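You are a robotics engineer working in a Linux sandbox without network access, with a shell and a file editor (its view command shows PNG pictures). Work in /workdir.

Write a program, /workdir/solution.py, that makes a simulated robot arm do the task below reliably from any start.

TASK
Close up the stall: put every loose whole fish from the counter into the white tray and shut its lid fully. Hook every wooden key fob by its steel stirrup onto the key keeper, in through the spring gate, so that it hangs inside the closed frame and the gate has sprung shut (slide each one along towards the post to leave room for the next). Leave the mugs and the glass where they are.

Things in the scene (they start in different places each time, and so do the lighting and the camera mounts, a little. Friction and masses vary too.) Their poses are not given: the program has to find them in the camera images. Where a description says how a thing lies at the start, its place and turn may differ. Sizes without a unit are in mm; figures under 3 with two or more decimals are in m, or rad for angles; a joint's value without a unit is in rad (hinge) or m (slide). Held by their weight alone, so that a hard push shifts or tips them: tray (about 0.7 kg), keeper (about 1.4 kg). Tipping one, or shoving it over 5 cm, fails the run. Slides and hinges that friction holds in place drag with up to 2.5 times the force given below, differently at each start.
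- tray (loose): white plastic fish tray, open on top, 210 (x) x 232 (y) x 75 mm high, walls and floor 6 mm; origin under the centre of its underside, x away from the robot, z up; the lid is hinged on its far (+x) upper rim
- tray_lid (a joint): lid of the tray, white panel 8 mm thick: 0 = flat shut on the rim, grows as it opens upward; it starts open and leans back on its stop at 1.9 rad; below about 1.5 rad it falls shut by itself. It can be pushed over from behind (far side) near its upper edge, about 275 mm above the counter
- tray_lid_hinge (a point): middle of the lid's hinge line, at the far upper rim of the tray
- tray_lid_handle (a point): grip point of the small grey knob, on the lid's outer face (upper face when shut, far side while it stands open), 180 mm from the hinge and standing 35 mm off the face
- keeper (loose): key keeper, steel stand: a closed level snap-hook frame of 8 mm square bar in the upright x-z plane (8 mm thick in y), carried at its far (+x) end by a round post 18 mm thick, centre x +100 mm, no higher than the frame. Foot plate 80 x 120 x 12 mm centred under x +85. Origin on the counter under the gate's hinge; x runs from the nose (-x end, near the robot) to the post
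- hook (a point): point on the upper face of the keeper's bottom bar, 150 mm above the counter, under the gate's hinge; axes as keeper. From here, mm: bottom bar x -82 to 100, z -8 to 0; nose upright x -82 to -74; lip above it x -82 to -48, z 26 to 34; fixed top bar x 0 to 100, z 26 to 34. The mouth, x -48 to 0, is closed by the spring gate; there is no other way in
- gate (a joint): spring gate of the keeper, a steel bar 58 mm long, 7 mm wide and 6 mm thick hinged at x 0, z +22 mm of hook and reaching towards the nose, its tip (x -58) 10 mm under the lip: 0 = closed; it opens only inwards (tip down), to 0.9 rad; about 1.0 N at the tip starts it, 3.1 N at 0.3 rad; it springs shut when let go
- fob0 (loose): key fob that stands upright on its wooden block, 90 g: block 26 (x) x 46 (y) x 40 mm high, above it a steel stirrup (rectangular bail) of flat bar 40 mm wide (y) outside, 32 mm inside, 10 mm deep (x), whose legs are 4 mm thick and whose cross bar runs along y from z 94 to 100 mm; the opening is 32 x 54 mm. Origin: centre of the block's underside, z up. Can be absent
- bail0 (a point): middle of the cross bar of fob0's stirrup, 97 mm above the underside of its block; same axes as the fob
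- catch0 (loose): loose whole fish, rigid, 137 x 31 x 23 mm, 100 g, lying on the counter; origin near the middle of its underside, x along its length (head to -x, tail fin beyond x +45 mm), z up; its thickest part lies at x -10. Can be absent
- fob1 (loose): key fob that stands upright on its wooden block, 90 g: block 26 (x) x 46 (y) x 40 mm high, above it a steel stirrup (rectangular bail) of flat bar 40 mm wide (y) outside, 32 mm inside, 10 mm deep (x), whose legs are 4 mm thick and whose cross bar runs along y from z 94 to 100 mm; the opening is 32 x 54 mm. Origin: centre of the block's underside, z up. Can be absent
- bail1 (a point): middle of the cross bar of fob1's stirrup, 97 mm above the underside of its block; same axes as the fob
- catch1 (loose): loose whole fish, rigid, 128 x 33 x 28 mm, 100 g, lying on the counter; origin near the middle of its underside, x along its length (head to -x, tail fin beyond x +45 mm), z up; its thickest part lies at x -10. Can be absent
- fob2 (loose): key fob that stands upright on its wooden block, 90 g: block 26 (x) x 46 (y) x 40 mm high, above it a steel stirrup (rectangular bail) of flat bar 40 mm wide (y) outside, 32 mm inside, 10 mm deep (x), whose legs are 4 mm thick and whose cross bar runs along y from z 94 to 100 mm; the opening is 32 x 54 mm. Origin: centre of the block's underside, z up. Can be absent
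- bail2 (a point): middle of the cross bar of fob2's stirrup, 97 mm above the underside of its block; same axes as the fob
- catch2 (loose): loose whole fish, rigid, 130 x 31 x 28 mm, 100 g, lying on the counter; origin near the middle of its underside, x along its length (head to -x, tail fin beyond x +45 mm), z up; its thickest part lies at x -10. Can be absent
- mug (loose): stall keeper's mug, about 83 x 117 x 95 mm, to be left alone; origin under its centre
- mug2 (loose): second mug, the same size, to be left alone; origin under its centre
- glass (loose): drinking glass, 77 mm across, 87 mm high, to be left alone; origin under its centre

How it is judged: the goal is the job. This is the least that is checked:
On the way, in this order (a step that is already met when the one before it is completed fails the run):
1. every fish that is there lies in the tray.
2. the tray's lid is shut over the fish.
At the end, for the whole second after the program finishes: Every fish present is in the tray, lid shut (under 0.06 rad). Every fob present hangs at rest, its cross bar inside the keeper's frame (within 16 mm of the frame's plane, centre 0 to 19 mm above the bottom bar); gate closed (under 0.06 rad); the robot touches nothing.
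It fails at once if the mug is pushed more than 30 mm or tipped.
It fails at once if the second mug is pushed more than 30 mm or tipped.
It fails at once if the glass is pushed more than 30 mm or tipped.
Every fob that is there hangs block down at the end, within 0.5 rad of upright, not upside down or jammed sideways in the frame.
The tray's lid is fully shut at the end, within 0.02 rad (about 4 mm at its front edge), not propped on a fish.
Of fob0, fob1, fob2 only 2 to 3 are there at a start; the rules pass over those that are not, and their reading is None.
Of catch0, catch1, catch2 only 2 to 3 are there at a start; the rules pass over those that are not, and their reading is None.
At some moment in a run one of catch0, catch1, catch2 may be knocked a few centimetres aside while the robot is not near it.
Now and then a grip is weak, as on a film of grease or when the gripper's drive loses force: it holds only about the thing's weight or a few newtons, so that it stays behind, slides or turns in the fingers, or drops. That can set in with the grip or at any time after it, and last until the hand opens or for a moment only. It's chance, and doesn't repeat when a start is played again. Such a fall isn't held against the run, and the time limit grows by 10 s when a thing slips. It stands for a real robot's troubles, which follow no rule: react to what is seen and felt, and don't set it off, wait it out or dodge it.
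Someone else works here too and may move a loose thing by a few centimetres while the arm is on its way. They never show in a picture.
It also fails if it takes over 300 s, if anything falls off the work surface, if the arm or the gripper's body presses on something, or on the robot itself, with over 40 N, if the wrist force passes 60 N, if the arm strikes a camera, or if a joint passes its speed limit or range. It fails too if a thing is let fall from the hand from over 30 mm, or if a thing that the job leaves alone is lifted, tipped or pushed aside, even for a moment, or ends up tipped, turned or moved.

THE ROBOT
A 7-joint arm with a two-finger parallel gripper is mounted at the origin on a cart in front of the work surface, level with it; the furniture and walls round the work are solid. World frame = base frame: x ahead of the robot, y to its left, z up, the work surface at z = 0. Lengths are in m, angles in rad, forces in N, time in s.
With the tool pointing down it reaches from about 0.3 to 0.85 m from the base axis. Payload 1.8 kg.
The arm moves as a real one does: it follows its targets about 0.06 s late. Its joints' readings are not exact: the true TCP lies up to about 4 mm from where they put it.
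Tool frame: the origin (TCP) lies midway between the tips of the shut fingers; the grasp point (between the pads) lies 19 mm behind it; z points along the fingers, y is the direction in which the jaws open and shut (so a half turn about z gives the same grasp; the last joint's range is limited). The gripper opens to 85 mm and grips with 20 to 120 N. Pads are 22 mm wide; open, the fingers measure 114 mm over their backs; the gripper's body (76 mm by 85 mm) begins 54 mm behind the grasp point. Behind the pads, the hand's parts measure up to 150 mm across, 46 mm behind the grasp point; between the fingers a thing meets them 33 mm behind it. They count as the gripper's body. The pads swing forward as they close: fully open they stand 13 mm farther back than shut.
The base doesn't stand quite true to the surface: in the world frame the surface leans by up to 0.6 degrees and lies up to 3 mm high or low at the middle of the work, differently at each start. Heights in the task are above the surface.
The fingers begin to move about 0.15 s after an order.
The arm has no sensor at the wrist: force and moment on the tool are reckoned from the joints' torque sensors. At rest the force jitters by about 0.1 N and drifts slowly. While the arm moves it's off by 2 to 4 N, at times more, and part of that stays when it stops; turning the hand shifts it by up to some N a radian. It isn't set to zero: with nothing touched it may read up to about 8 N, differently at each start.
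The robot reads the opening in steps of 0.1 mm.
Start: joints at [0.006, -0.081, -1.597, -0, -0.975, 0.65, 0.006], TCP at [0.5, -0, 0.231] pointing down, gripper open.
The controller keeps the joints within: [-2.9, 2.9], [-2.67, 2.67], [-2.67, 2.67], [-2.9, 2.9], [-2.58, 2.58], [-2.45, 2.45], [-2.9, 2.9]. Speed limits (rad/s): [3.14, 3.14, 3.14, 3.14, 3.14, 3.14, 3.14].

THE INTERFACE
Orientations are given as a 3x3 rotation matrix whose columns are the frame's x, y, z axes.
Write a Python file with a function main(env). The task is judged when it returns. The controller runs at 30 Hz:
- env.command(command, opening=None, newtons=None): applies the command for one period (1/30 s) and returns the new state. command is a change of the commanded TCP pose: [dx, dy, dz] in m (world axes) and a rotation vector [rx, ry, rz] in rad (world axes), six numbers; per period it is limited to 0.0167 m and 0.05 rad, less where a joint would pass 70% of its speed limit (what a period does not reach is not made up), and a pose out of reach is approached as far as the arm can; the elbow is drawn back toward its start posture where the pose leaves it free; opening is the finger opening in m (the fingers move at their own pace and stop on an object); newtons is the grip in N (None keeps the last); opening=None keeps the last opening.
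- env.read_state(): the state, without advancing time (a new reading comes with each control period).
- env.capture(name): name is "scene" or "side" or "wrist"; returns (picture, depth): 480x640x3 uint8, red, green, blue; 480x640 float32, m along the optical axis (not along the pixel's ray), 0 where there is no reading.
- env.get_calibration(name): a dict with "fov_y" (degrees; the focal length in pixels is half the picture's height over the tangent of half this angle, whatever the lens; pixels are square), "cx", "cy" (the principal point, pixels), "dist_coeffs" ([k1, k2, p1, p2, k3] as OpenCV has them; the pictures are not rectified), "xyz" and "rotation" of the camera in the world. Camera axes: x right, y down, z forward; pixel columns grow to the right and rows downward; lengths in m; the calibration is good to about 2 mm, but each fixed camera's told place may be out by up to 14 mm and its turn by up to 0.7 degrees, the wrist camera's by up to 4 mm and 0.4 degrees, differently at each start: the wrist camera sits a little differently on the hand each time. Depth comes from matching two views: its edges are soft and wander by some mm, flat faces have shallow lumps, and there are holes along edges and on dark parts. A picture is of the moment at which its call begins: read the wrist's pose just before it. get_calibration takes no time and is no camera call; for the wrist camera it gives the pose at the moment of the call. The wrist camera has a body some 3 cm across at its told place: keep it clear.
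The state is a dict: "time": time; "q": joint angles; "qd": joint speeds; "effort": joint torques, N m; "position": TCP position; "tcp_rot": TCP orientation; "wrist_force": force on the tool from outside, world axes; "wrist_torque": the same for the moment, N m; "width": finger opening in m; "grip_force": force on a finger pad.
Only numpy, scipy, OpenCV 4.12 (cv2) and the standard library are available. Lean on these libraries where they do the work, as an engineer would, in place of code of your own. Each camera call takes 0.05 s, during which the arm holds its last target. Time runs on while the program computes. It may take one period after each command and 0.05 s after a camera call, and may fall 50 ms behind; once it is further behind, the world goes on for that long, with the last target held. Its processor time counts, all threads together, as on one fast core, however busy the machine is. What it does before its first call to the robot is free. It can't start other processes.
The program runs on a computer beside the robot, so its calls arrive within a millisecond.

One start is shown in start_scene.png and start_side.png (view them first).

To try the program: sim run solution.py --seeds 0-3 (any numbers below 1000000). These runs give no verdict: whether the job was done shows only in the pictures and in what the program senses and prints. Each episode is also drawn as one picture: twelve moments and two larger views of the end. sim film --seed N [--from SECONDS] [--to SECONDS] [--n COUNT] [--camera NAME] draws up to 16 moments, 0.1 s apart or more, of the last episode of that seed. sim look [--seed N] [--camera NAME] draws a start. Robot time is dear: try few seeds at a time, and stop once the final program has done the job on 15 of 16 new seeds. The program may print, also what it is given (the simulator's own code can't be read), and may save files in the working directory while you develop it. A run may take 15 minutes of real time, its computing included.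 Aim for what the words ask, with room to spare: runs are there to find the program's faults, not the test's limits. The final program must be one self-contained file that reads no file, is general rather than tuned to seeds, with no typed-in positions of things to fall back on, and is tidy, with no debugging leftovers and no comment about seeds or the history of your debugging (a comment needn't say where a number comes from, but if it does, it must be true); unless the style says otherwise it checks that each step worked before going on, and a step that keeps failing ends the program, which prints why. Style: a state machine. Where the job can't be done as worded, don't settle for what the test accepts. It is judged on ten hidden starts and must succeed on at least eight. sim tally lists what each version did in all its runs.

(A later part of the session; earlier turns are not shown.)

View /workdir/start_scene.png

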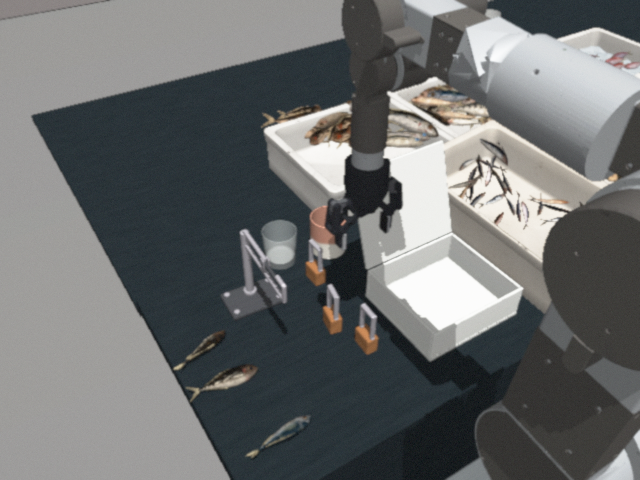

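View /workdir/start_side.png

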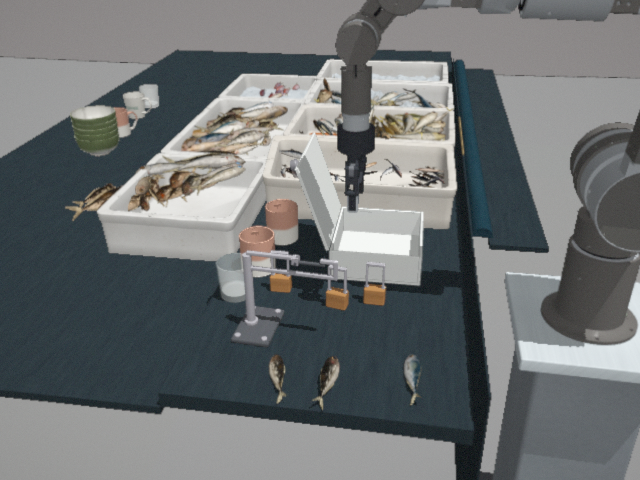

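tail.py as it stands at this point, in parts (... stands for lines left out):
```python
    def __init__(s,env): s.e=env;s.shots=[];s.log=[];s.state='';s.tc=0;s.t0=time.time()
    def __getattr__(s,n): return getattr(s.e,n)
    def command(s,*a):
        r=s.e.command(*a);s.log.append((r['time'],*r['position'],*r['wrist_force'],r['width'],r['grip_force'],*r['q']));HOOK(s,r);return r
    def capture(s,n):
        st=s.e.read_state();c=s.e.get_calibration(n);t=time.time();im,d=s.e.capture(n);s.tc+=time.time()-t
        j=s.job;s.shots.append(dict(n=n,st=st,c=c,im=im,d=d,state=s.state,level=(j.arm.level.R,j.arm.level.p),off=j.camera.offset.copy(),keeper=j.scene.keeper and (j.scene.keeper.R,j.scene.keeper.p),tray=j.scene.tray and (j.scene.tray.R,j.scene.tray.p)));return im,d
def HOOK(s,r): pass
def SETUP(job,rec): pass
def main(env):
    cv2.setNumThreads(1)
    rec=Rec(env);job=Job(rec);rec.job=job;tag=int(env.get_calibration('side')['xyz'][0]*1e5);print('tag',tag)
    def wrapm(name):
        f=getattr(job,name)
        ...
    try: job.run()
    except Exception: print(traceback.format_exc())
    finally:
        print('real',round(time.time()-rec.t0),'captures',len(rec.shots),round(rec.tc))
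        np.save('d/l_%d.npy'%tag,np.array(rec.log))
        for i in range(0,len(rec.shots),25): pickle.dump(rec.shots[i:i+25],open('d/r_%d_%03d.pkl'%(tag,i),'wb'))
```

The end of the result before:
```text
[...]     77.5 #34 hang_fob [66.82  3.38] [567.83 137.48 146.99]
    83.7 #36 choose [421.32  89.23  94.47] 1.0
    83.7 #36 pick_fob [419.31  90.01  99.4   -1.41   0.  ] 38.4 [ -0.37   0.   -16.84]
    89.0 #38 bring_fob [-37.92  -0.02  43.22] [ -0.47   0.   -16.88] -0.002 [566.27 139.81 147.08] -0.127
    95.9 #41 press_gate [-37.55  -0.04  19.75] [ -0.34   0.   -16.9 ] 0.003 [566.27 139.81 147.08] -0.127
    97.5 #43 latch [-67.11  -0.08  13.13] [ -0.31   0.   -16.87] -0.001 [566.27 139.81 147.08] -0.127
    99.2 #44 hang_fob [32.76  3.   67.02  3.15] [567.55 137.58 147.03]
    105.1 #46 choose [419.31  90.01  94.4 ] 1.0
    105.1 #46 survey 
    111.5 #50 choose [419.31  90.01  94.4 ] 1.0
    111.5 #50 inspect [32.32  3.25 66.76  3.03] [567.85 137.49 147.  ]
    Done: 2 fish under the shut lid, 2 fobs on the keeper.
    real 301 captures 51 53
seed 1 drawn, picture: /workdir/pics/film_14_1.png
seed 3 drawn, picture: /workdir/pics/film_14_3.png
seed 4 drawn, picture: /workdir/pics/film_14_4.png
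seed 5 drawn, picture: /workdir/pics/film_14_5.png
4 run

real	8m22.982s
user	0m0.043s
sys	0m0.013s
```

```bash
cd /workdir; cat > plot.py <<'E'
import numpy as np,cv2
def plot(L,t0,t1,W=1800):
    L=L[(L[:,0]>t0)&(L[:,0]<t1)];rows=[]
    for cols,nm in (((3,),'z'),((4,5,6),'F'),((7,),'w'),((8,),'grip')):
        im=np.full((220,W,3),255,'u1');Y=L[:,cols];lo,hi=Y.min(),Y.max()+1e-9
        for c,col in zip(Y.T,((0,0,255),(0,150,0),(255,0,0))):
            cv2.polylines(im,[np.c_[(L[:,0]-t0)/(t1-t0)*W,210-(c-lo)/(hi-lo)*190].astype('i4')],False,col)
        cv2.putText(im,'%s %.4f..%.4f'%(nm,lo,hi),(5,14),0,.5,0)
        for t in range(int(t0)+1,int(t1)+1,max(1,int((t1-t0)/30))): cv2.putText(im,'|%d'%t,(int((t-t0)/(t1-t0)*W),218),0,.4,0)
        rows.append(im)
    return np.vstack(rows)
E
python3 -c "
from off import *
from plot import *
cv2.imwrite('b.png',np.vstack([plot(np.load('d/l_35410.npy'),74,96),plot(np.load('d/l_33440.npy'),57,78)]))
A=load(35410);B=load(36740)
j,at=replay(B)
for k in range(3,17):
  if k==14:j.scene.clear()
  j.scene.add(at(k))
j.scene.find_edges();m=draw(j.scene,[f.pose for f in j.scene.loose_fish()])
cv2.imwrite('a.png',np.vstack([np.hstack([s['im'][...,::-1] for s in (A[34],A[35],A[36])]),np.hstack([m,np.pad(B[15]['im'][...,::-1],((0,220),(0,320),(0,0)))])]))
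cv2.imwrite('c.png',np.vstack([np.hstack([cv2.imread('pics/film_14_%d.png'%s)[675:] for s in r]) for r in ((1,3),(4,5))]))
"
```

View /workdir/a.png

View /workdir/b.png

View /workdir/c.png

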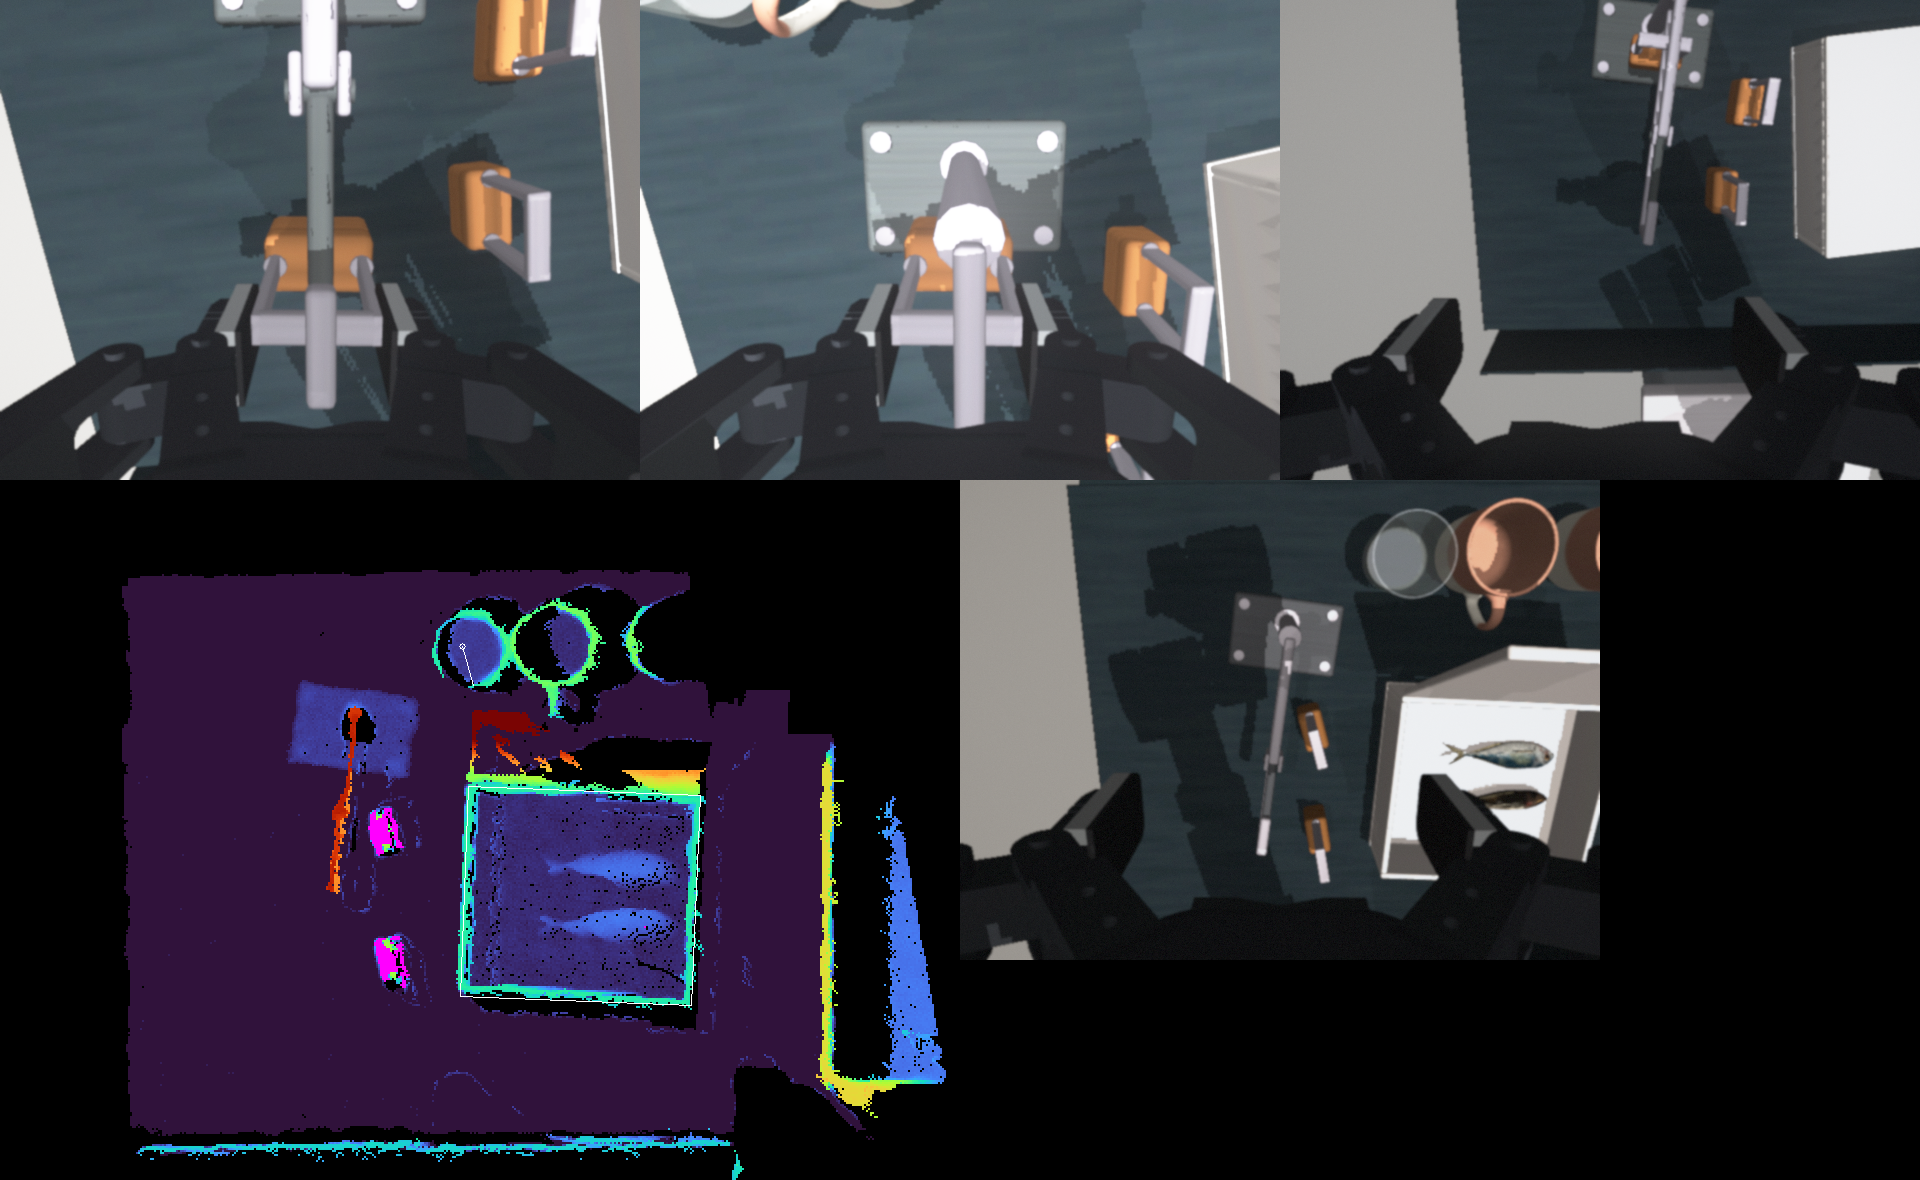

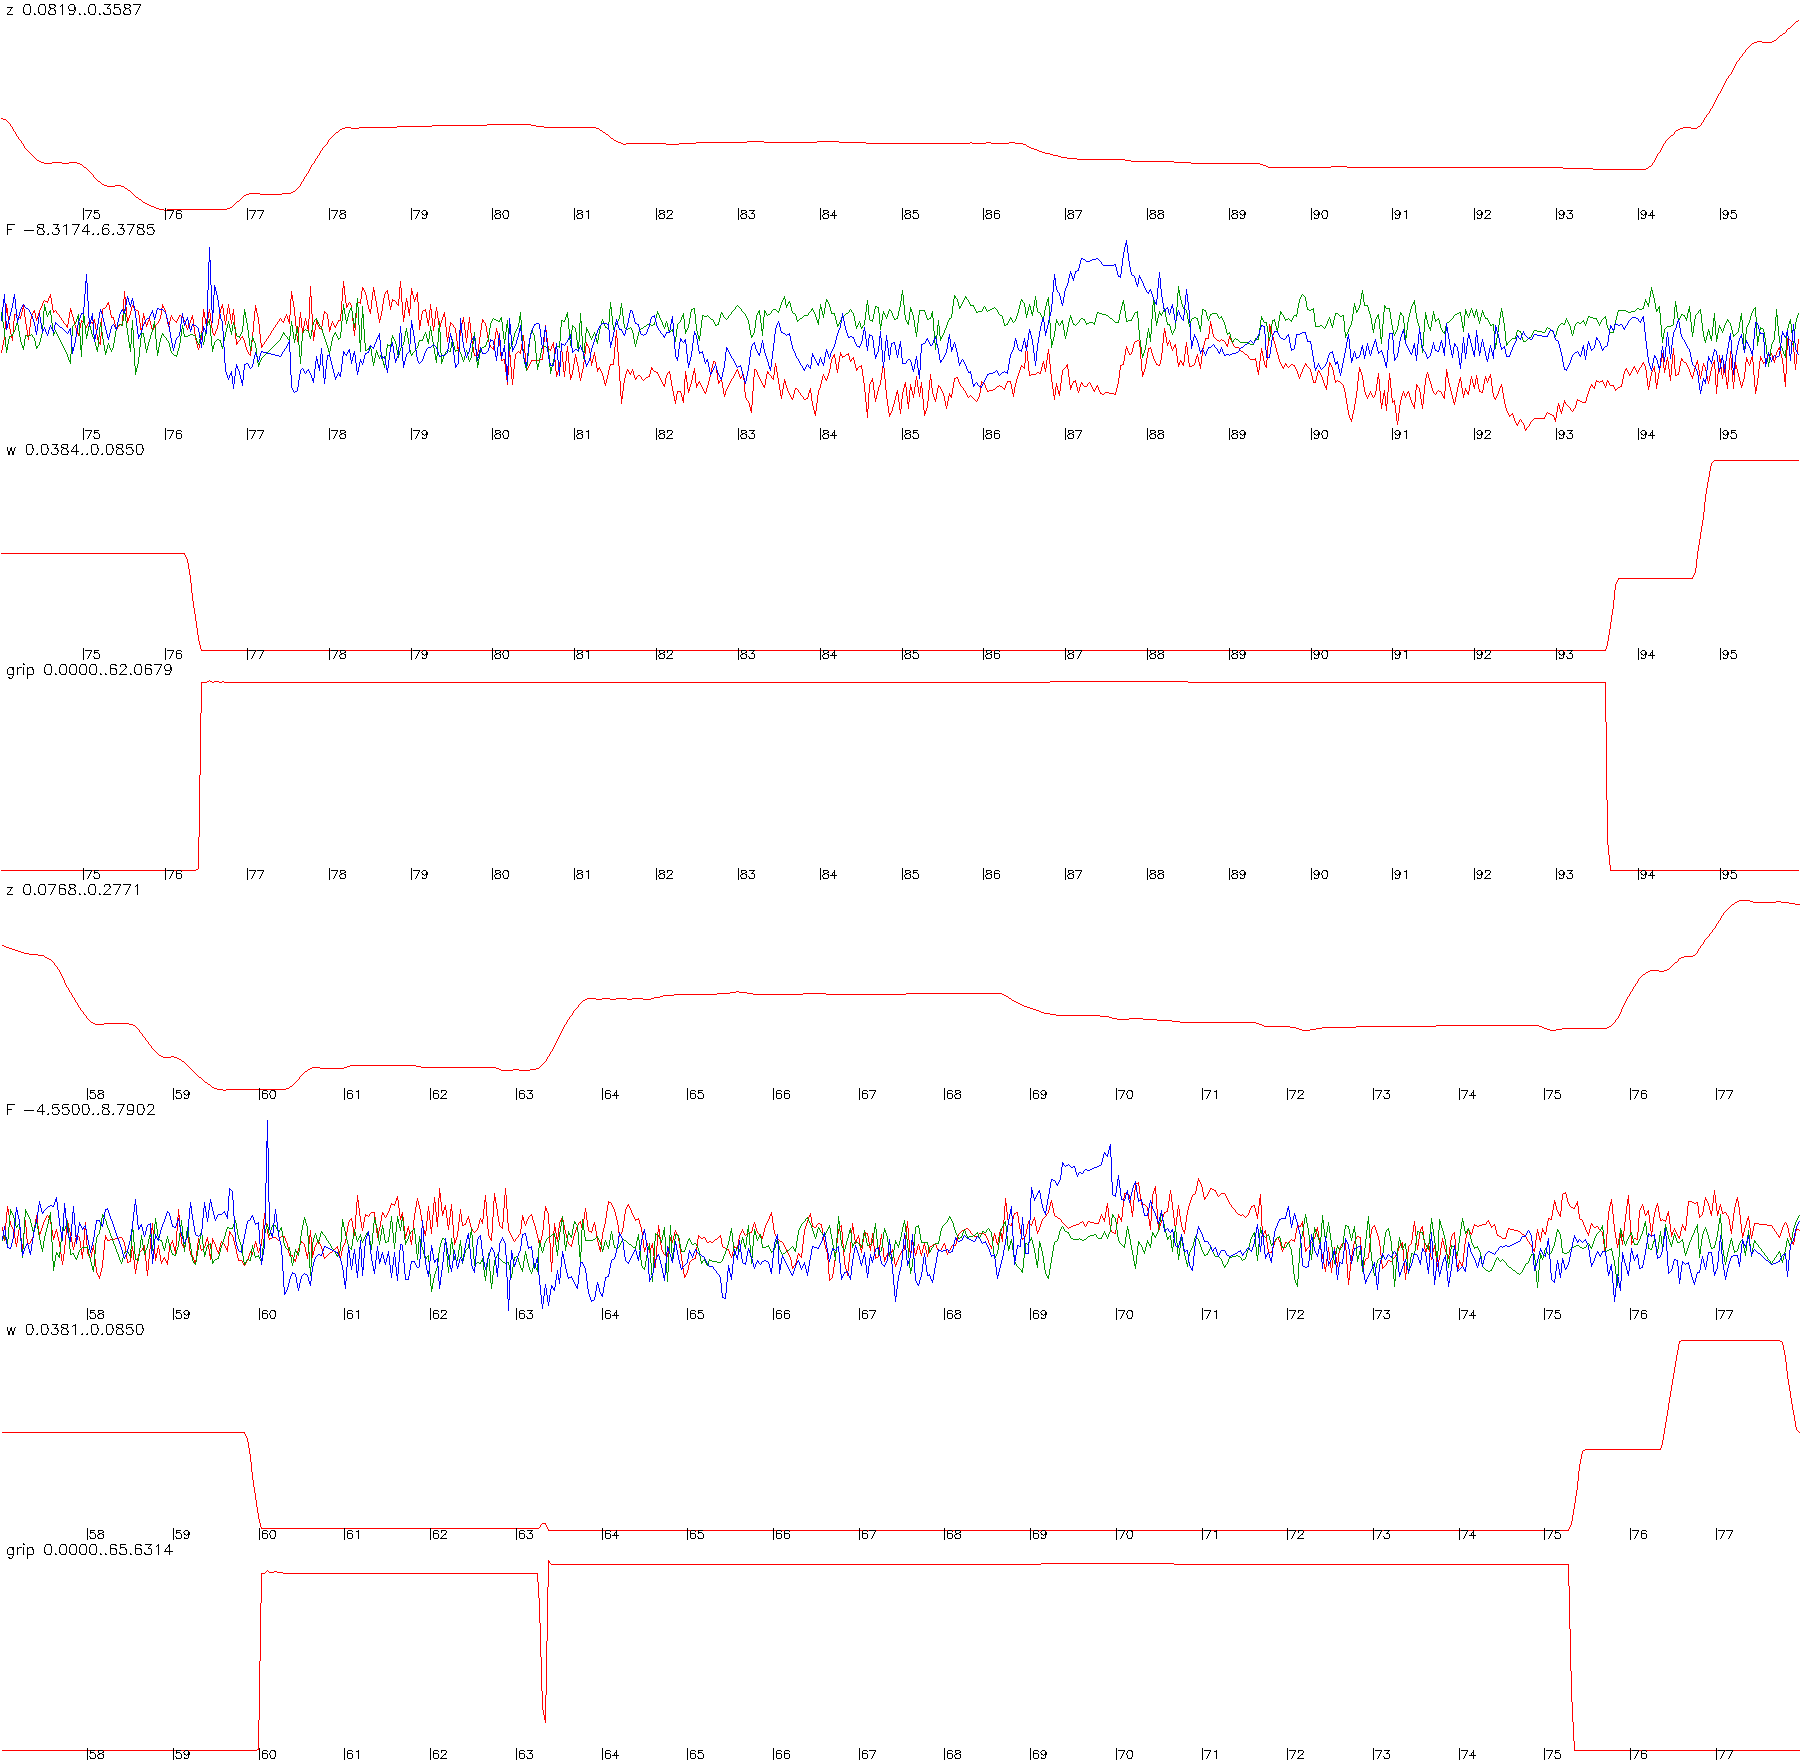

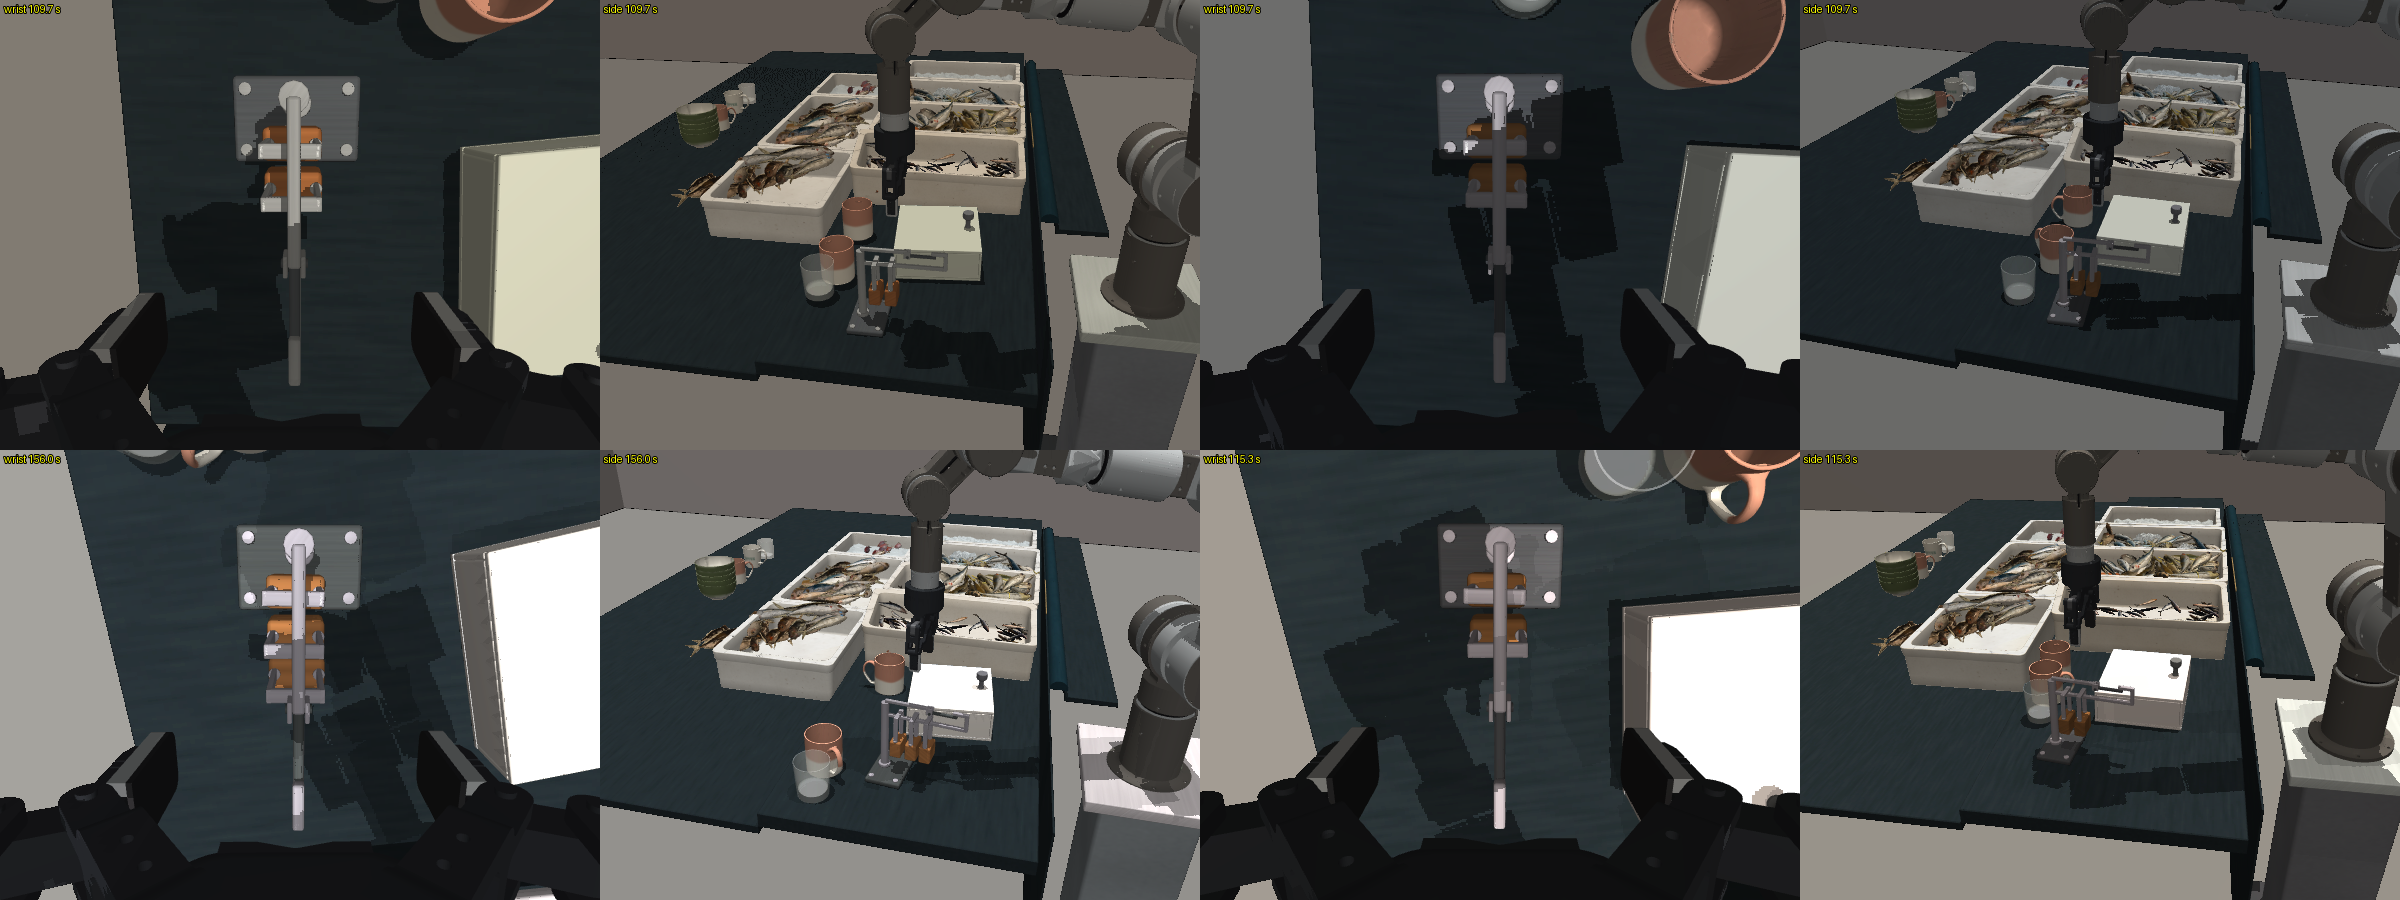

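```bash
cd /workdir; python3 - <<'E'
from ed import *
e=Ed()
# constants
e.r("BAR_GRIP_DEPTH = 17                     # cross bar behind the TCP","BAR_GRIP_DEPTH = 23                     # cross bar behind the TCP\nSTANDING_LEAN = 0.8                     # of the hand that picks up a fallen fob to stand it up")
e.between("def reachable(","def within(",'''def backed_off(stance, distance):
    """The stance drawn back along the tool's axis."""
    return np.r_[tool_pose(stance).outward((0, 0, -distance)), stance[3:]]


def reachable(positions, yaw, tilt):
    wrist = positions[:, :2] + 250 * np.sin(tilt) * np.array([np.cos(yaw), np.sin(yaw)])
    tip_radius, wrist_radius = np.linalg.norm(positions[:, :2], axis=1), np.linalg.norm(wrist, axis=1)
    twist = yaw - np.arctan2(wrist[:, 1], wrist[:, 0])
    return ((np.minimum(tip_radius, wrist_radius) > REACH[0]) & (np.maximum(tip_radius, wrist_radius) < REACH[1])
            & (abs(twist) < MAX_TWIST))


''')
e.r("REACH = (315, 830)","REACH = (300, 830)")
e.r("(np.linalg.norm(grid, axis=1) > REACH[0])]","(np.linalg.norm(grid, axis=1) > REACH[0] + 15)]")
e.r('''def tool_pose(stance):
''','''def tool_turn(yaw, tilt):
    return Rotation.from_euler("ZYX", (yaw, tilt, np.pi)).as_matrix()


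def tool_pose(stance):
''')
e.r('''Pose(Rotation.from_euler("ZYX", (stance[3], stance[4], np.pi)).as_matrix(), stance[:3])''','Pose(tool_turn(*stance[3:]), stance[:3])')
e.r('''

FOB_SHAPE = ''','''

def fish_shape():
    """Points that fill a fish; origin under its middle, x towards the tail."""
    body = box((-FISH_HEAD, -FISH_HALF_WIDTH, 0), (FISH_TAIL, FISH_HALF_WIDTH, 24), 4)
    body[:, 1] *= np.interp(body[:, 0], (-FISH_HEAD, -35, 15, 55, FISH_TAIL), (0.4, 1, 1, 0.4, 1))
    return body


FISH_SHAPE = fish_shape()
FRAME_SHAPE = box((NOSE_X, -4, -8), (POST_END_X, 4, FRAME_TOP), CELL)
FOB_SHAPE = ''')
# arm: watch the grip
e.r('''        self.held_width = None
        self.stance =''','''        self.held_width = None              # set while a load is being watched
        self.weak_ticks = 0
        self.stance =''')
e.r('''            if self.held_width is not None and self.width() < self.held_width - 8:
                self.held_width = None
                raise StepFailed("the load slipped out of the fingers")
''','''            if self.held_width is not None:
                self.watch_grip()

    def watch_grip(self):
        self.weak_ticks = self.weak_ticks + 1 if self.env.read_state()["grip_force"] < WEAK_GRIP else 0
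        lost = self.width() < self.held_width - 8
        if lost or self.weak_ticks > RATE // 3:
            self.held_width = None
            raise StepFailed("the load slipped out of the fingers" if lost else "the grip has gone weak")
''')
e.r("Backs off from a bump; stops if the load is lost.","Backs off from a bump; stops if the grip fails.")
e.r("FULL_OPEN = 85\n","FULL_OPEN = 85\nGRIP, WEAK_GRIP = 55, 12                # N\n")
e.r('''    def grip(self, least, most, newtons):
        self.fingers(0, newtons)
''','''    def grip(self, least, most):
        """Close on a thing whose width should be between least and most."""
        self.fingers(0, GRIP)
''')
e.r("        self.held_width = self.width()\n","        self.held_width, self.weak_ticks = self.width(), 0\n")
# free space
e.r("        return self.distance[(layers, *cells(points))].min(1).astype(float)","        return (self.distance[(layers, *cells(points))] * (points[..., 2] > 0)).min(1).astype(float)")
# keeper yaw
e.between("    if np.ptp(upright(0, 0, 0, yaw).inward(top)[:, 0]) < 75:","    line = upright(",'''    length = np.ptp(upright(0, 0, 0, yaw).inward(top)[:, 0])
    if length < 130 and guess is None:
        return None
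    if length < 65 or (length < 130 and abs(yaw - guess.yaw) < 0.05):
        yaw = guess.yaw
''')
e.r('''            if width > 46 or length > 150:
                blobs.append((blob, level + 3))
            elif length > 45 and width > 14 and z.max() > 17:''','''            back = z[within(local, (-15, -5), (15, 5))]
            if width > 46 or length > 150:
                blobs.append((blob, level + 3))
            elif length > 55 and width > 14 and len(back) > 40 and np.median(back) > 17:''')
e.r("found.append(Fish(pose, np.percentile(z[abs(local[:, 0]) < 12], 95)))","found.append(Fish(pose, np.percentile(back, 90)))")
e.r('''    return np.arctan2(-grasp.R[0, 2], -grasp.R[2, 2])''','''    """The tilt of the hand at which a fob held like this is upright."""
    return np.arctan2(-grasp.R[0, 2], -grasp.R[2, 2])''')
e.r('''        self.lid_open = True
''','''        self.lid_open = True
        self.bars = []                                  # (x, z) of the cross bars on the keeper
''')
e.between("    def on_keeper(","    def contents",'''    def on_frame(self, points):
        """Points of the keeper's frame and of what hangs on it."""
        return within(self.keeper.inward(points), (NOSE_X - 20, -30, -98), (POST_END_X + 8, 30, 60))

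    def on_foot(self, points):
        local = self.keeper.inward(points) + (0, 0, HOOK_HEIGHT)
        return within(local, (40, -65, -5), (130, 65, 16)) | within(local, (82, -18, -5), (118, 18, 200))

    def on_thing(self, thing):
        """Which of the known points belong to a fish or a fob."""
        local = thing.pose.inward(self.points)
        if isinstance(thing, Fish):
            return within(local, (-FISH_HEAD - 8, -21, 0), (FISH_TAIL + 8, 21, thing.top + 12))
        return within(local, (-18, -28, -BAR_HEIGHT - 6), (18, 28, 9)) | (
            within(local, (-28, -28, -BAR_HEIGHT - 6), (28, 28, 9)) & (not thing.standing))

''')
e.r('''        low = ~self.on_keeper(self.points) & ~self.over_tray(self.points, 8)
        for fob in self.loose_fobs():
            low &= ~within(fob.pose.inward(self.points), (-28, -28, -105), (28, 28, 10))
''','''        low = ~(self.on_frame(self.points) | self.on_foot(self.points) | self.over_tray(self.points, 8))
        for fob in self.loose_fobs():
            low &= ~self.on_thing(fob)
''')
e.between("    def fish_in_tray(","\n\n# ---------------------------------------------------------------- the job",'''    def fish_in_tray(self):
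        """About how many fish the tray holds, by their bulk."""
        floor = self.points[self.over_tray(self.points, -20) & (self.points[:, 2] < TRAY_WALL + 5), 2]
        heights = cv2.morphologyEx(height_map(self.contents()), cv2.MORPH_CLOSE, np.ones((2, 2)))
        return np.sum(heights[heights > 0] - np.median(np.r_[floor, TRAY_WALL])) * CELL ** 2 / FISH_VOLUME

    def loose_fobs(self):
        free = ~(self.on_frame(self.points) | self.on_foot(self.points) | self.over_tray(self.points, 2))
        fobs = find_fobs(self.points[free], self.wood[free])
        return [fob for fob in fobs if self.inland[cells(fob.pose.p)] > 0]

    def overhang(self):
        """Points that fill the keeper's frame and the fobs on it."""
        return self.keeper.outward(np.vstack([FRAME_SHAPE] + [FOB_SHAPE + (x, 0, z) for x, z in self.bars]))

    def free_space(self, without=False, overhang=True):
        """Room among all that has been seen; the thin parts are drawn in from their known shapes."""
        keep = self.points[:, 2] > np.where(self.over_tray(self.points, 0), TRAY_WALL + 6, 8)
        keep &= ~np.asarray(without)
        tray = box((*-TRAY_HALF, TRAY_RIM), (*TRAY_HALF, TRAY_RIM), CELL)
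        if self.lid_open:
            lid = box((-LID_LENGTH, -TRAY_HALF[1], 0), (0, TRAY_HALF[1], 0), CELL)
            hinge = Pose(Rotation.from_euler("y", LID_OPEN).as_matrix(), (TRAY_HALF[0], 0, TRAY_RIM))
            tray = np.vstack([tray[(abs(tray[:, :2]) >= TRAY_HALF - TRAY_WALL).any(1)], hinge.outward(lid)])
        if overhang:
            return FreeSpace(np.vstack([self.points[keep], self.tray.outward(tray), self.overhang()]))
        keep &= ~self.on_frame(self.points) | self.on_foot(self.points)
        return FreeSpace(np.vstack([self.points[keep], self.tray.outward(tray)]))
''')
e.r("        self.bars = []              # (x, z) of the cross bars on the keeper\n","")
e.between("    def best_stance(","    # ------------------------------------------------------------ looking",'''    def best_stance(self, room, options, roomy, least):
        """The best of the options (positions, yaw, tilt, penalties), or None if none has room.

        room(turn, positions) gives the gaps round the hand; more than roomy earns nothing.
        """
        best = -np.inf, None
        for positions, yaw, tilt, penalties in options:
            positions, yaw = np.atleast_2d(positions), wrap(yaw)
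            gaps = room(tool_turn(yaw, tilt), positions)
            scores = np.minimum(gaps, roomy) - penalties - abs((yaw, tilt) - self.arm.stance[3:]) @ (2, 10)
            scores[(gaps < least) | ~reachable(positions, yaw, tilt)] = -np.inf
            if scores.max() > best[0]:
                best = scores.max(), np.r_[positions[scores.argmax()], yaw, tilt]
        return best[1]

    def plan_grasp(self, options, openings):
        """The best stance round the target that the hand can get to along its own axis.

        The fingers may reach in under the keeper's frame, but the hover must be open to above.
        """
        scene, own = self.scene, self.scene.on_thing(self.target)
        above, below = scene.free_space(own), scene.free_space(own, overhang=False)
        overhang = spatial.cKDTree(scene.overhang())

        def room(turn, positions):
            gaps = np.minimum.reduce([space.gaps(hand @ turn.T, positions - back * turn[:, 2]) for space, back
                                      in ((below, 0), (below, HOVER / 2), (above, HOVER))])
            for k in np.flatnonzero((gaps > 0) & (above.gaps(hand @ turn.T, positions) < 14)):
                gaps[k] = min(gaps[k], overhang.query(hand @ turn.T + positions[k], distance_upper_bound=14)[0].min())
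            return gaps

        for opening in openings:
            hand = hand_shape(opening)
            stance = self.best_stance(room, options, roomy=13, least=4)
            if stance is not None:
                self.arm.start_fingers(opening)
                return stance
        raise StepFailed("there is no room for the hand round the thing")

    def look_again(self, find):
        """Take a fresh look at the target, which may have been moved."""
        self.look()
        last = self.target.pose.p
        near = [thing for thing in find() if np.linalg.norm(thing.pose.p - last) < 90]
        if not near:
            raise StepFailed("the thing is no longer where it was seen")
        self.target = min(near, key=lambda thing: np.linalg.norm(thing.pose.p - last))

    def hover(self, stance):
        goal = backed_off(stance, HOVER)
        self.travel(goal, (goal[2], 215))

    def aim(self, find, plan):
        """Hover over the target until a fresh look confirms the planned grasp."""
        stance = plan()
        for _ in range(4):
            self.hover(stance)
            self.look_again(find)
            aimed, stance = stance, plan()
            if np.linalg.norm(stance[:3] - aimed[:3]) < 12 and abs(stance - aimed)[3:].max() < 0.15:
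                return stance
        raise StepFailed("the thing's place does not settle")

    def take(self, stance, widths, shape, lift):
        """Go in from the hover, grip the target, and draw it back and out from under the frame."""
        arm, scene = self.arm, self.scene
        self.surveyed = False
        arm.move(backed_off(stance, 38), 150, max_force=12)
        arm.move(stance, 60, max_force=10)
        arm.settle(1.5)
        arm.grip(*widths)
        scene.forget(scene.on_thing(self.target))
        self.load = arm.pose().inward(self.target.pose.outward(shape))
        arm.move(backed_off(stance, lift), 80)
        if not scene.on_frame(np.c_[arm.pose().outward(self.load)[:, :2], np.full(len(self.load), HOOK_HEIGHT)]).any():
            return
        held = np.vstack([hand_shape(arm.width()), self.load]) @ tool_turn(*stance[3:]).T
        shifts = box((-120, -120, 0), (120, 120, 0), 8)
        shifts = shifts[scene.free_space().gaps(held, arm.stance[:3] + shifts) >= 10]
        if not len(shifts):
            raise StepFailed("there is no way out from under the keeper")
        arm.move(arm.stance + (*min(shifts, key=np.linalg.norm), 0, 0), 80, max_force=10)

    def let_go(self, opening, retreat=60):
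        self.arm.fingers(opening)
        self.load = self.grasp = None
        self.arm.move(backed_off(self.arm.stance, retreat), 150)

    def put_down(self, yaws, tilt, next_hand=None):
        """Set the load on a free patch nearby; next_hand is the pose of its next grasp, tool frame."""
        arm, scene = self.arm, self.scene
        opening = min(arm.width() + 18, FULL_OPEN)
        height = 1.5 - (self.load @ tool_turn(0, tilt).T)[:, 2].min()
        positions = box((-240, -240, height), (240, 240, height), 16) + (*arm.stance[:2], 0)
        positions = positions[scene.inland[cells(positions)] > 65]
        in_tray = scene.over_tray(positions, 0) & scene.lid_open
        positions[in_tray, 2] += TRAY_WALL + 4
        unseen = (1 - cv2.blur(scene.bare.astype(np.float32), (25, 25))[cells(positions)]) * ~in_tray
        penalties = np.linalg.norm(positions[:, :2] - arm.stance[:2], axis=1) / 10 + 20 * unseen
        space, shape = scene.free_space(), np.vstack([hand_shape(opening), self.load])
        if next_hand is not None:
            shape = np.vstack([shape, next_hand.outward(hand_shape(66))])

        def room(turn, places):
            gaps = space.gaps(shape @ turn.T, places)
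            if next_hand is not None:
                x_axis, _, z_axis = (turn @ next_hand.R).T
                gaps *= reachable(places, np.arctan2(x_axis[1], x_axis[0]), np.arccos(-z_axis[2]) * -np.sign(x_axis[2]))
            return gaps

        stance = self.best_stance(room, [(positions, yaw, tilt, penalties) for yaw in yaws], roomy=30, least=6)
        if stance is None:
            raise StepFailed("there is no free place to put the load down")
        self.travel(raised(stance, 25), stance[2] + np.array([25, 60, 125]), 150)
        arm.lower_onto(stance[2])
        self.let_go(opening, 115 if abs(tilt) > 0.5 else 60)

''')
e.r("LAYER, MAP_TOP = 5, 300\nROUTE_STEP = 14\n","LAYER, MAP_TOP = 5, 300\nROUTE_STEP = 14\nHOVER = 80                              # back from a grasp, along the tool's axis\n")
e.r("def travel(self, goal, heights=(215,), speed=280, opening=FULL_OPEN):","def travel(self, goal, heights=(215,), speed=280):")
e.r("shape = np.vstack([hand_shape(arm.width()), self.load]) if loaded else hand_shape(opening)","shape = np.vstack([hand_shape(arm.width()), self.load]) if loaded else hand_shape(arm.opening)")
e.r("        self.weak_ticks = 0\n","        self.weak_ticks = 0\n        self.opening = FULL_OPEN            # as last ordered\n")
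e.r('''        self.held_width = None
        self.env.command(np.zeros(6), opening''','''        self.held_width, self.opening = None, opening
        self.env.command(np.zeros(6), opening''')
e.r('''        unfinished = [(x, z) for x, z in self.bars if z > 14 or x < -12]
        if unfinished:
            self.target = max(unfinished)
            return State.REGRIP_FOB
''','''        for k, (x, z) in enumerate(sorted(scene.bars, reverse=True)):
            if z > INSIDE_Z or x < FIRST_SLOT - k * SLOT_PITCH - 12:
                self.target = x, z
                return State.REGRIP_FOB
''')
e.r("SLIDE_Z, REST_Z = 8, 4.5\n","SLIDE_Z, REST_Z = 8, 4.5\nINSIDE_Z = 14                           # lower than this, a cross bar is below the shut gate\n")
e.r('''        if len(self.bars) < max(self.fob_count, 1):
            raise StepFailed("a fob is neither on the keeper nor on the counter")''','''        if sum(z < INSIDE_Z for _, z in self.bars) < max(self.fob_count, 1):
            raise StepFailed("a fob is neither inside the frame nor on the counter")''')
e.between("    def recover(","    def fish_sag",'''    def recover(self):
        """Put down what is still held, and get the hand clear."""
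        arm = self.arm
        arm.held_width = None
        arm.wait(0.3)
        if self.load is None or arm.width() < 12:
            self.let_go(0 if arm.width() < 5 else max(arm.opening, min(arm.width() + 16, FULL_OPEN) * (arm.opening == 0)))
        elif self.is_threaded():
            x, _, z = self.held_bar()
            support = 0 if z < INSIDE_Z + 1 else GATE_TOP if LIP_END_X + 5 < x < -10 else FRAME_TOP
            arm.lower_onto(arm.stance[2] - max(z - support - REST_Z, 0))
            self.let_go(58)
        elif self.grasp is not None:
            if within(self.held_bar()[None], (STAND_OFFS[1], -30, 0), (NOSE_X + 4, 30, 70))[0]:
                arm.move(self.stance_for(STAND_OFFS[0], THREAD_Z), 100)
            self.put_down([arm.stance[3]], lean_of(self.grasp))
        else:
            self.put_down([arm.stance[3]], arm.stance[4])
        return State.SURVEY

    # ------------------------------------------------------------ fish and lid

    def plan_fish_grasp(self):
        """Across the fish's middle; a little along it, or leaning, where the hand needs the room."""
        fish, shifts = self.target, np.array([0, -8, 8, -16, 16])
        tips = fish.pose.outward(np.c_[shifts, 0 * shifts, np.full(len(shifts), max(fish.top - 24, 4))])
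        options = []
        for yaw in fish.pose.yaw + np.array([0, np.pi]):
            for tilt in (0, -0.25, 0.25, -0.5, 0.5):
                leaning = tips + tool_turn(yaw, tilt)[:, 2] * (10, 10, 0) + (0, 0, 8 * abs(tilt))
                options.append((leaning, yaw, tilt, abs(shifts) / 2 + 20 * abs(tilt)))
        return self.plan_grasp(options, (56, 42))

    def pick_fish(self):
        stance = self.aim(self.scene.loose_fish, self.plan_fish_grasp)
        self.take(stance, (16, 44), FISH_SHAPE + (0, 0, max(self.target.top - 28, 0)), lift=45)
        if self.fish_sag(self.look()) > 10:
            raise StepFailed("the fish has turned in the fingers")
        return State.STOW_FISH

''')
e.r("below = -(self.load @ tool_pose((0, 0, 0, 0, tilt)).R.T)[:, 2].min()","below = -(self.load @ tool_turn(0, tilt).T)[:, 2].min()")
e.r("stance = self.best_stance(space, shape, options, roomy=9, least=4)","stance = self.best_stance(lambda turn, at: space.gaps(shape @ turn.T, at), options, roomy=9, least=4)")
e.r('''        self.let_go(arm.width() + 10, 90)
''','''        arm.fingers(arm.width() + 10)
        self.load = None
        arm.move(raised(arm.stance, 90), 200)
''')
e.r("if slope < -0.015 or height > TRAY_RIM + LID_THICKNESS + 3:","if slope < -0.018 or height > TRAY_RIM + LID_THICKNESS + 5:")
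e.between("    def own_points(","    def held_bar(",'''    def plan_fob_grasp(self):
        """Pads on the outsides of the stirrup's legs, so that the fingers can straddle the frame."""
        if not self.target.standing:
            raise StepFailed("the fob has fallen over")
        bar = self.target.pose
        return self.plan_grasp([(bar.p + (BAR_GRIP_DEPTH - 15 * abs(tilt)) * tool_turn(yaw, tilt)[:, 2], yaw, tilt, 30 * abs(tilt))
                                for yaw in (bar.yaw, bar.yaw + np.pi) for tilt in (0, -0.2, 0.2, -0.35, 0.35)], (62, 52))

    def check_grasp(self):
        """Measure the fob in the hand; it must sit well enough in the fingers to be worked with."""
        view = self.look()
        self.grasp = fob_in_hand(view)
        self.load = self.grasp.outward(FOB_SHAPE)
        x, _, z = self.grasp.p
        if abs(x) > 7 or not -BAR_GRIP_DEPTH - 6 < z < -11 or abs(lean_of(self.grasp)) > 0.45:
            raise StepFailed("the fob has shifted in the fingers")
        return view

    def pick_fob(self):
        self.take(self.aim(self.scene.loose_fobs, self.plan_fob_grasp), (35, 45), FOB_SHAPE, lift=22)
        self.check_grasp()
        return State.BRING_FOB

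    def plan_block_grasp(self):
        """Pads on a fallen fob's block; best with the hand leaning well over the stirrup."""
        fob, options = self.target.pose, []
        heading = np.arctan2(fob.R[1, 2], fob.R[0, 2])
        for side, yaw in ((1, heading), (-1, heading + np.pi)):
            for lean in (STANDING_LEAN, STANDING_LEAN - 0.15, 0.35, 0, -0.3, -0.55):
                tip = fob.outward((0, 0, 22 - BAR_HEIGHT)) + 9 * tool_turn(yaw, side * lean)[:, 2]
                tip[2] = max(tip[2], 4 + 10 * abs(lean))
                options.append((tip, yaw, side * lean, 25 * (STANDING_LEAN - lean) if lean > 0.5 else 30 + 10 * abs(lean)))
        return self.plan_grasp(options, (66, 56))

    def stand_fob(self):
        """Pick a fallen fob up by its block, turn it upright and set it down again.

        Where the hand cannot lean over it far enough for that, it is first laid somewhere better.
        """
        arm, scene = self.arm, self.scene
        arm.start_fingers(FULL_OPEN)
        x, y, _ = self.target.pose.outward((0, 0, 45 - BAR_HEIGHT))
        self.travel((x, y, 215, np.arctan2(y, x), 0))
        self.look_again(scene.loose_fobs)
        if self.target.standing:
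            return State.CHOOSE
        stance = self.plan_block_grasp()
        self.hover(stance)
        self.take(stance, (22, 52), FOB_SHAPE, lift=40)
        grasp = tool_pose(stance).inverse() @ self.target.pose
        tilt, yaws = lean_of(grasp), np.arange(-2.5, 3, 0.5)
        if abs(tilt) < 1.05:
            self.put_down(yaws, tilt, grasp @ tool_pose((0, 0, -BAR_GRIP_DEPTH, 0, 0)))
        else:
            leaning = tool_pose((0, 0, 6, 0, -np.sign(tilt) * STANDING_LEAN))
            self.put_down(yaws, stance[4], tool_pose((0, 0, 0, 0, stance[4])).inverse() @ leaning)
        return State.SURVEY

''')
e.r("offset = tool_pose((0, 0, 0, keeper.yaw, tilt)).outward(self.grasp.p)","offset = tool_turn(keeper.yaw, tilt) @ self.grasp.p")
e.between("        stance = np.r_[keeper.outward((x, 0, z - BAR_GRIP_DEPTH))","        view = self.check_grasp()\n        if z < 14",'''        stance = np.r_[keeper.outward((x, 0, z - BAR_GRIP_DEPTH + 2)), keeper.yaw, 0]
        arm.start_fingers(74)
        self.travel(raised(stance, 70))
        arm.move(stance, 60, max_force=10)
        arm.settle()
        arm.grip(35, 45)
        self.scene.bars.remove(self.target)
        self.grasp = arm.pose().inverse() @ keeper @ upright(x, 0, z, 0)
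        self.load = self.grasp.outward(FOB_SHAPE)
''')
e.r("        if z < 14 and (x","        if z < INSIDE_Z and (x")
e.r('''        self.guide(max(slot, 0), SLIDE_Z, 60)
        self.measure_grasp()
        self.guide(max(slot, 0), REST_Z, 15)
''','''        self.guide(slot, SLIDE_Z, 60)
        self.arm.lower_onto(self.stance_for(slot, REST_Z)[2])
''')
e.t=e.t.replace("self.bars","self.scene.bars")
i=e.t.index("class Job:");e.t=e.t[:i].replace("self.scene.bars","self.bars")+e.t[i:]
e.w()
s=open('tail.py').read().replace("job.bars","job.scene.bars")
s=s.replace("r=s.e.command(*a);","a=PRE(s,a);r=s.e.command(*a);").replace("def HOOK(s,r): pass","def HOOK(s,r): pass\ndef PRE(s,a): return a")
s=s.replace("job=Job(rec);rec.job=job;tag=int(env.get_calibration('side')['xyz'][0]*1e5);","job=Job(rec);rec.job=job;rec.tag=tag=int(env.get_calibration('side')['xyz'][0]*1e5);")
s=s.replace("        print('real'","        L=np.array(rec.log);k=np.flatnonzero((L[:-1,8]>35)&(L[1:,8]<35)&(L[np.minimum(np.arange(len(L)-1)+4,len(L)-1),7]<L[:-1,7]+.003));print('dips',L[k,0])\n        print('real'")
open('tail.py','w').write(s)
E
python3 - <<'E'
from off import *
for tag,rng in ((36738,(14,17)),(33440,(14,17)),(35410,(18,21)),(36740,(14,17))):
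    A=load(tag);j,at=replay(A);o=[]
    for k in range(3,rng[1]):
        if k==rng[0]:j.scene.clear()
        v=at(k)
        if A[k]['st']['grip_force']<5: j.scene.add(v)
        if k==5:
            at(6);j.scene.find_edges();fs=j.scene.loose_fish();print([(f.pose.p[:2],round(f.top,1)) for f in fs]);t=time.time()
            for j.target in fs: print(j.plan_fish_grasp())
            for j.target in j.scene.loose_fobs(): print(j.plan_fob_grasp())
            print(time.time()-t)
        if k>5:o.append(round(j.scene.fish_in_tray(),2))
    j.scene.find_edges();print(tag,np.array(o),len(j.scene.loose_fish()))
    v=at(rng[1]+1);lid=j.scene.tray.inward(v.points);lid=lid[S.within(lid,(-85,-95,75),(85,95,135))];print('lid',S.fit_plane(lid[::10])*(1e3,1e3,1))
E
```

```text
[(array([418.92, 285.44]), np.float32(22.4)), (array([495.46, 291.9 ]), np.float32(21.8))]
[418.92 285.44   4.     1.37   0.  ]
[494.84 275.91   4.     1.53   0.  ]
[451.89  94.13  72.07   1.56   0.  ]
Traceback (most recent call last):
  File "<stdin>", line 11, in <module>
  File "/workdir/solution.py", line 1158, in plan_fob_grasp
    return self.plan_grasp([(bar.p + (BAR_GRIP_DEPTH - 15 * abs(tilt)) * tool_turn(yaw, tilt)[:, 2], yaw, tilt, 30 * abs(tilt))
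           ~~~~~~~~~~~~~~~^^^^^^^^^^^^^^^^^^^^^^^^^^^^^^^^^^^^^^^^^^^^^^^^^^^^^^^^^^^^^^^^^^^^^^^^^^^^^^^^^^^^^^^^^^^^^^^^^^^^^
  File "/workdir/solution.py", line 857, in plan_grasp
    raise StepFailed("there is no room for the hand round the thing")
solution.StepFailed: there is no room for the hand round the thing
```

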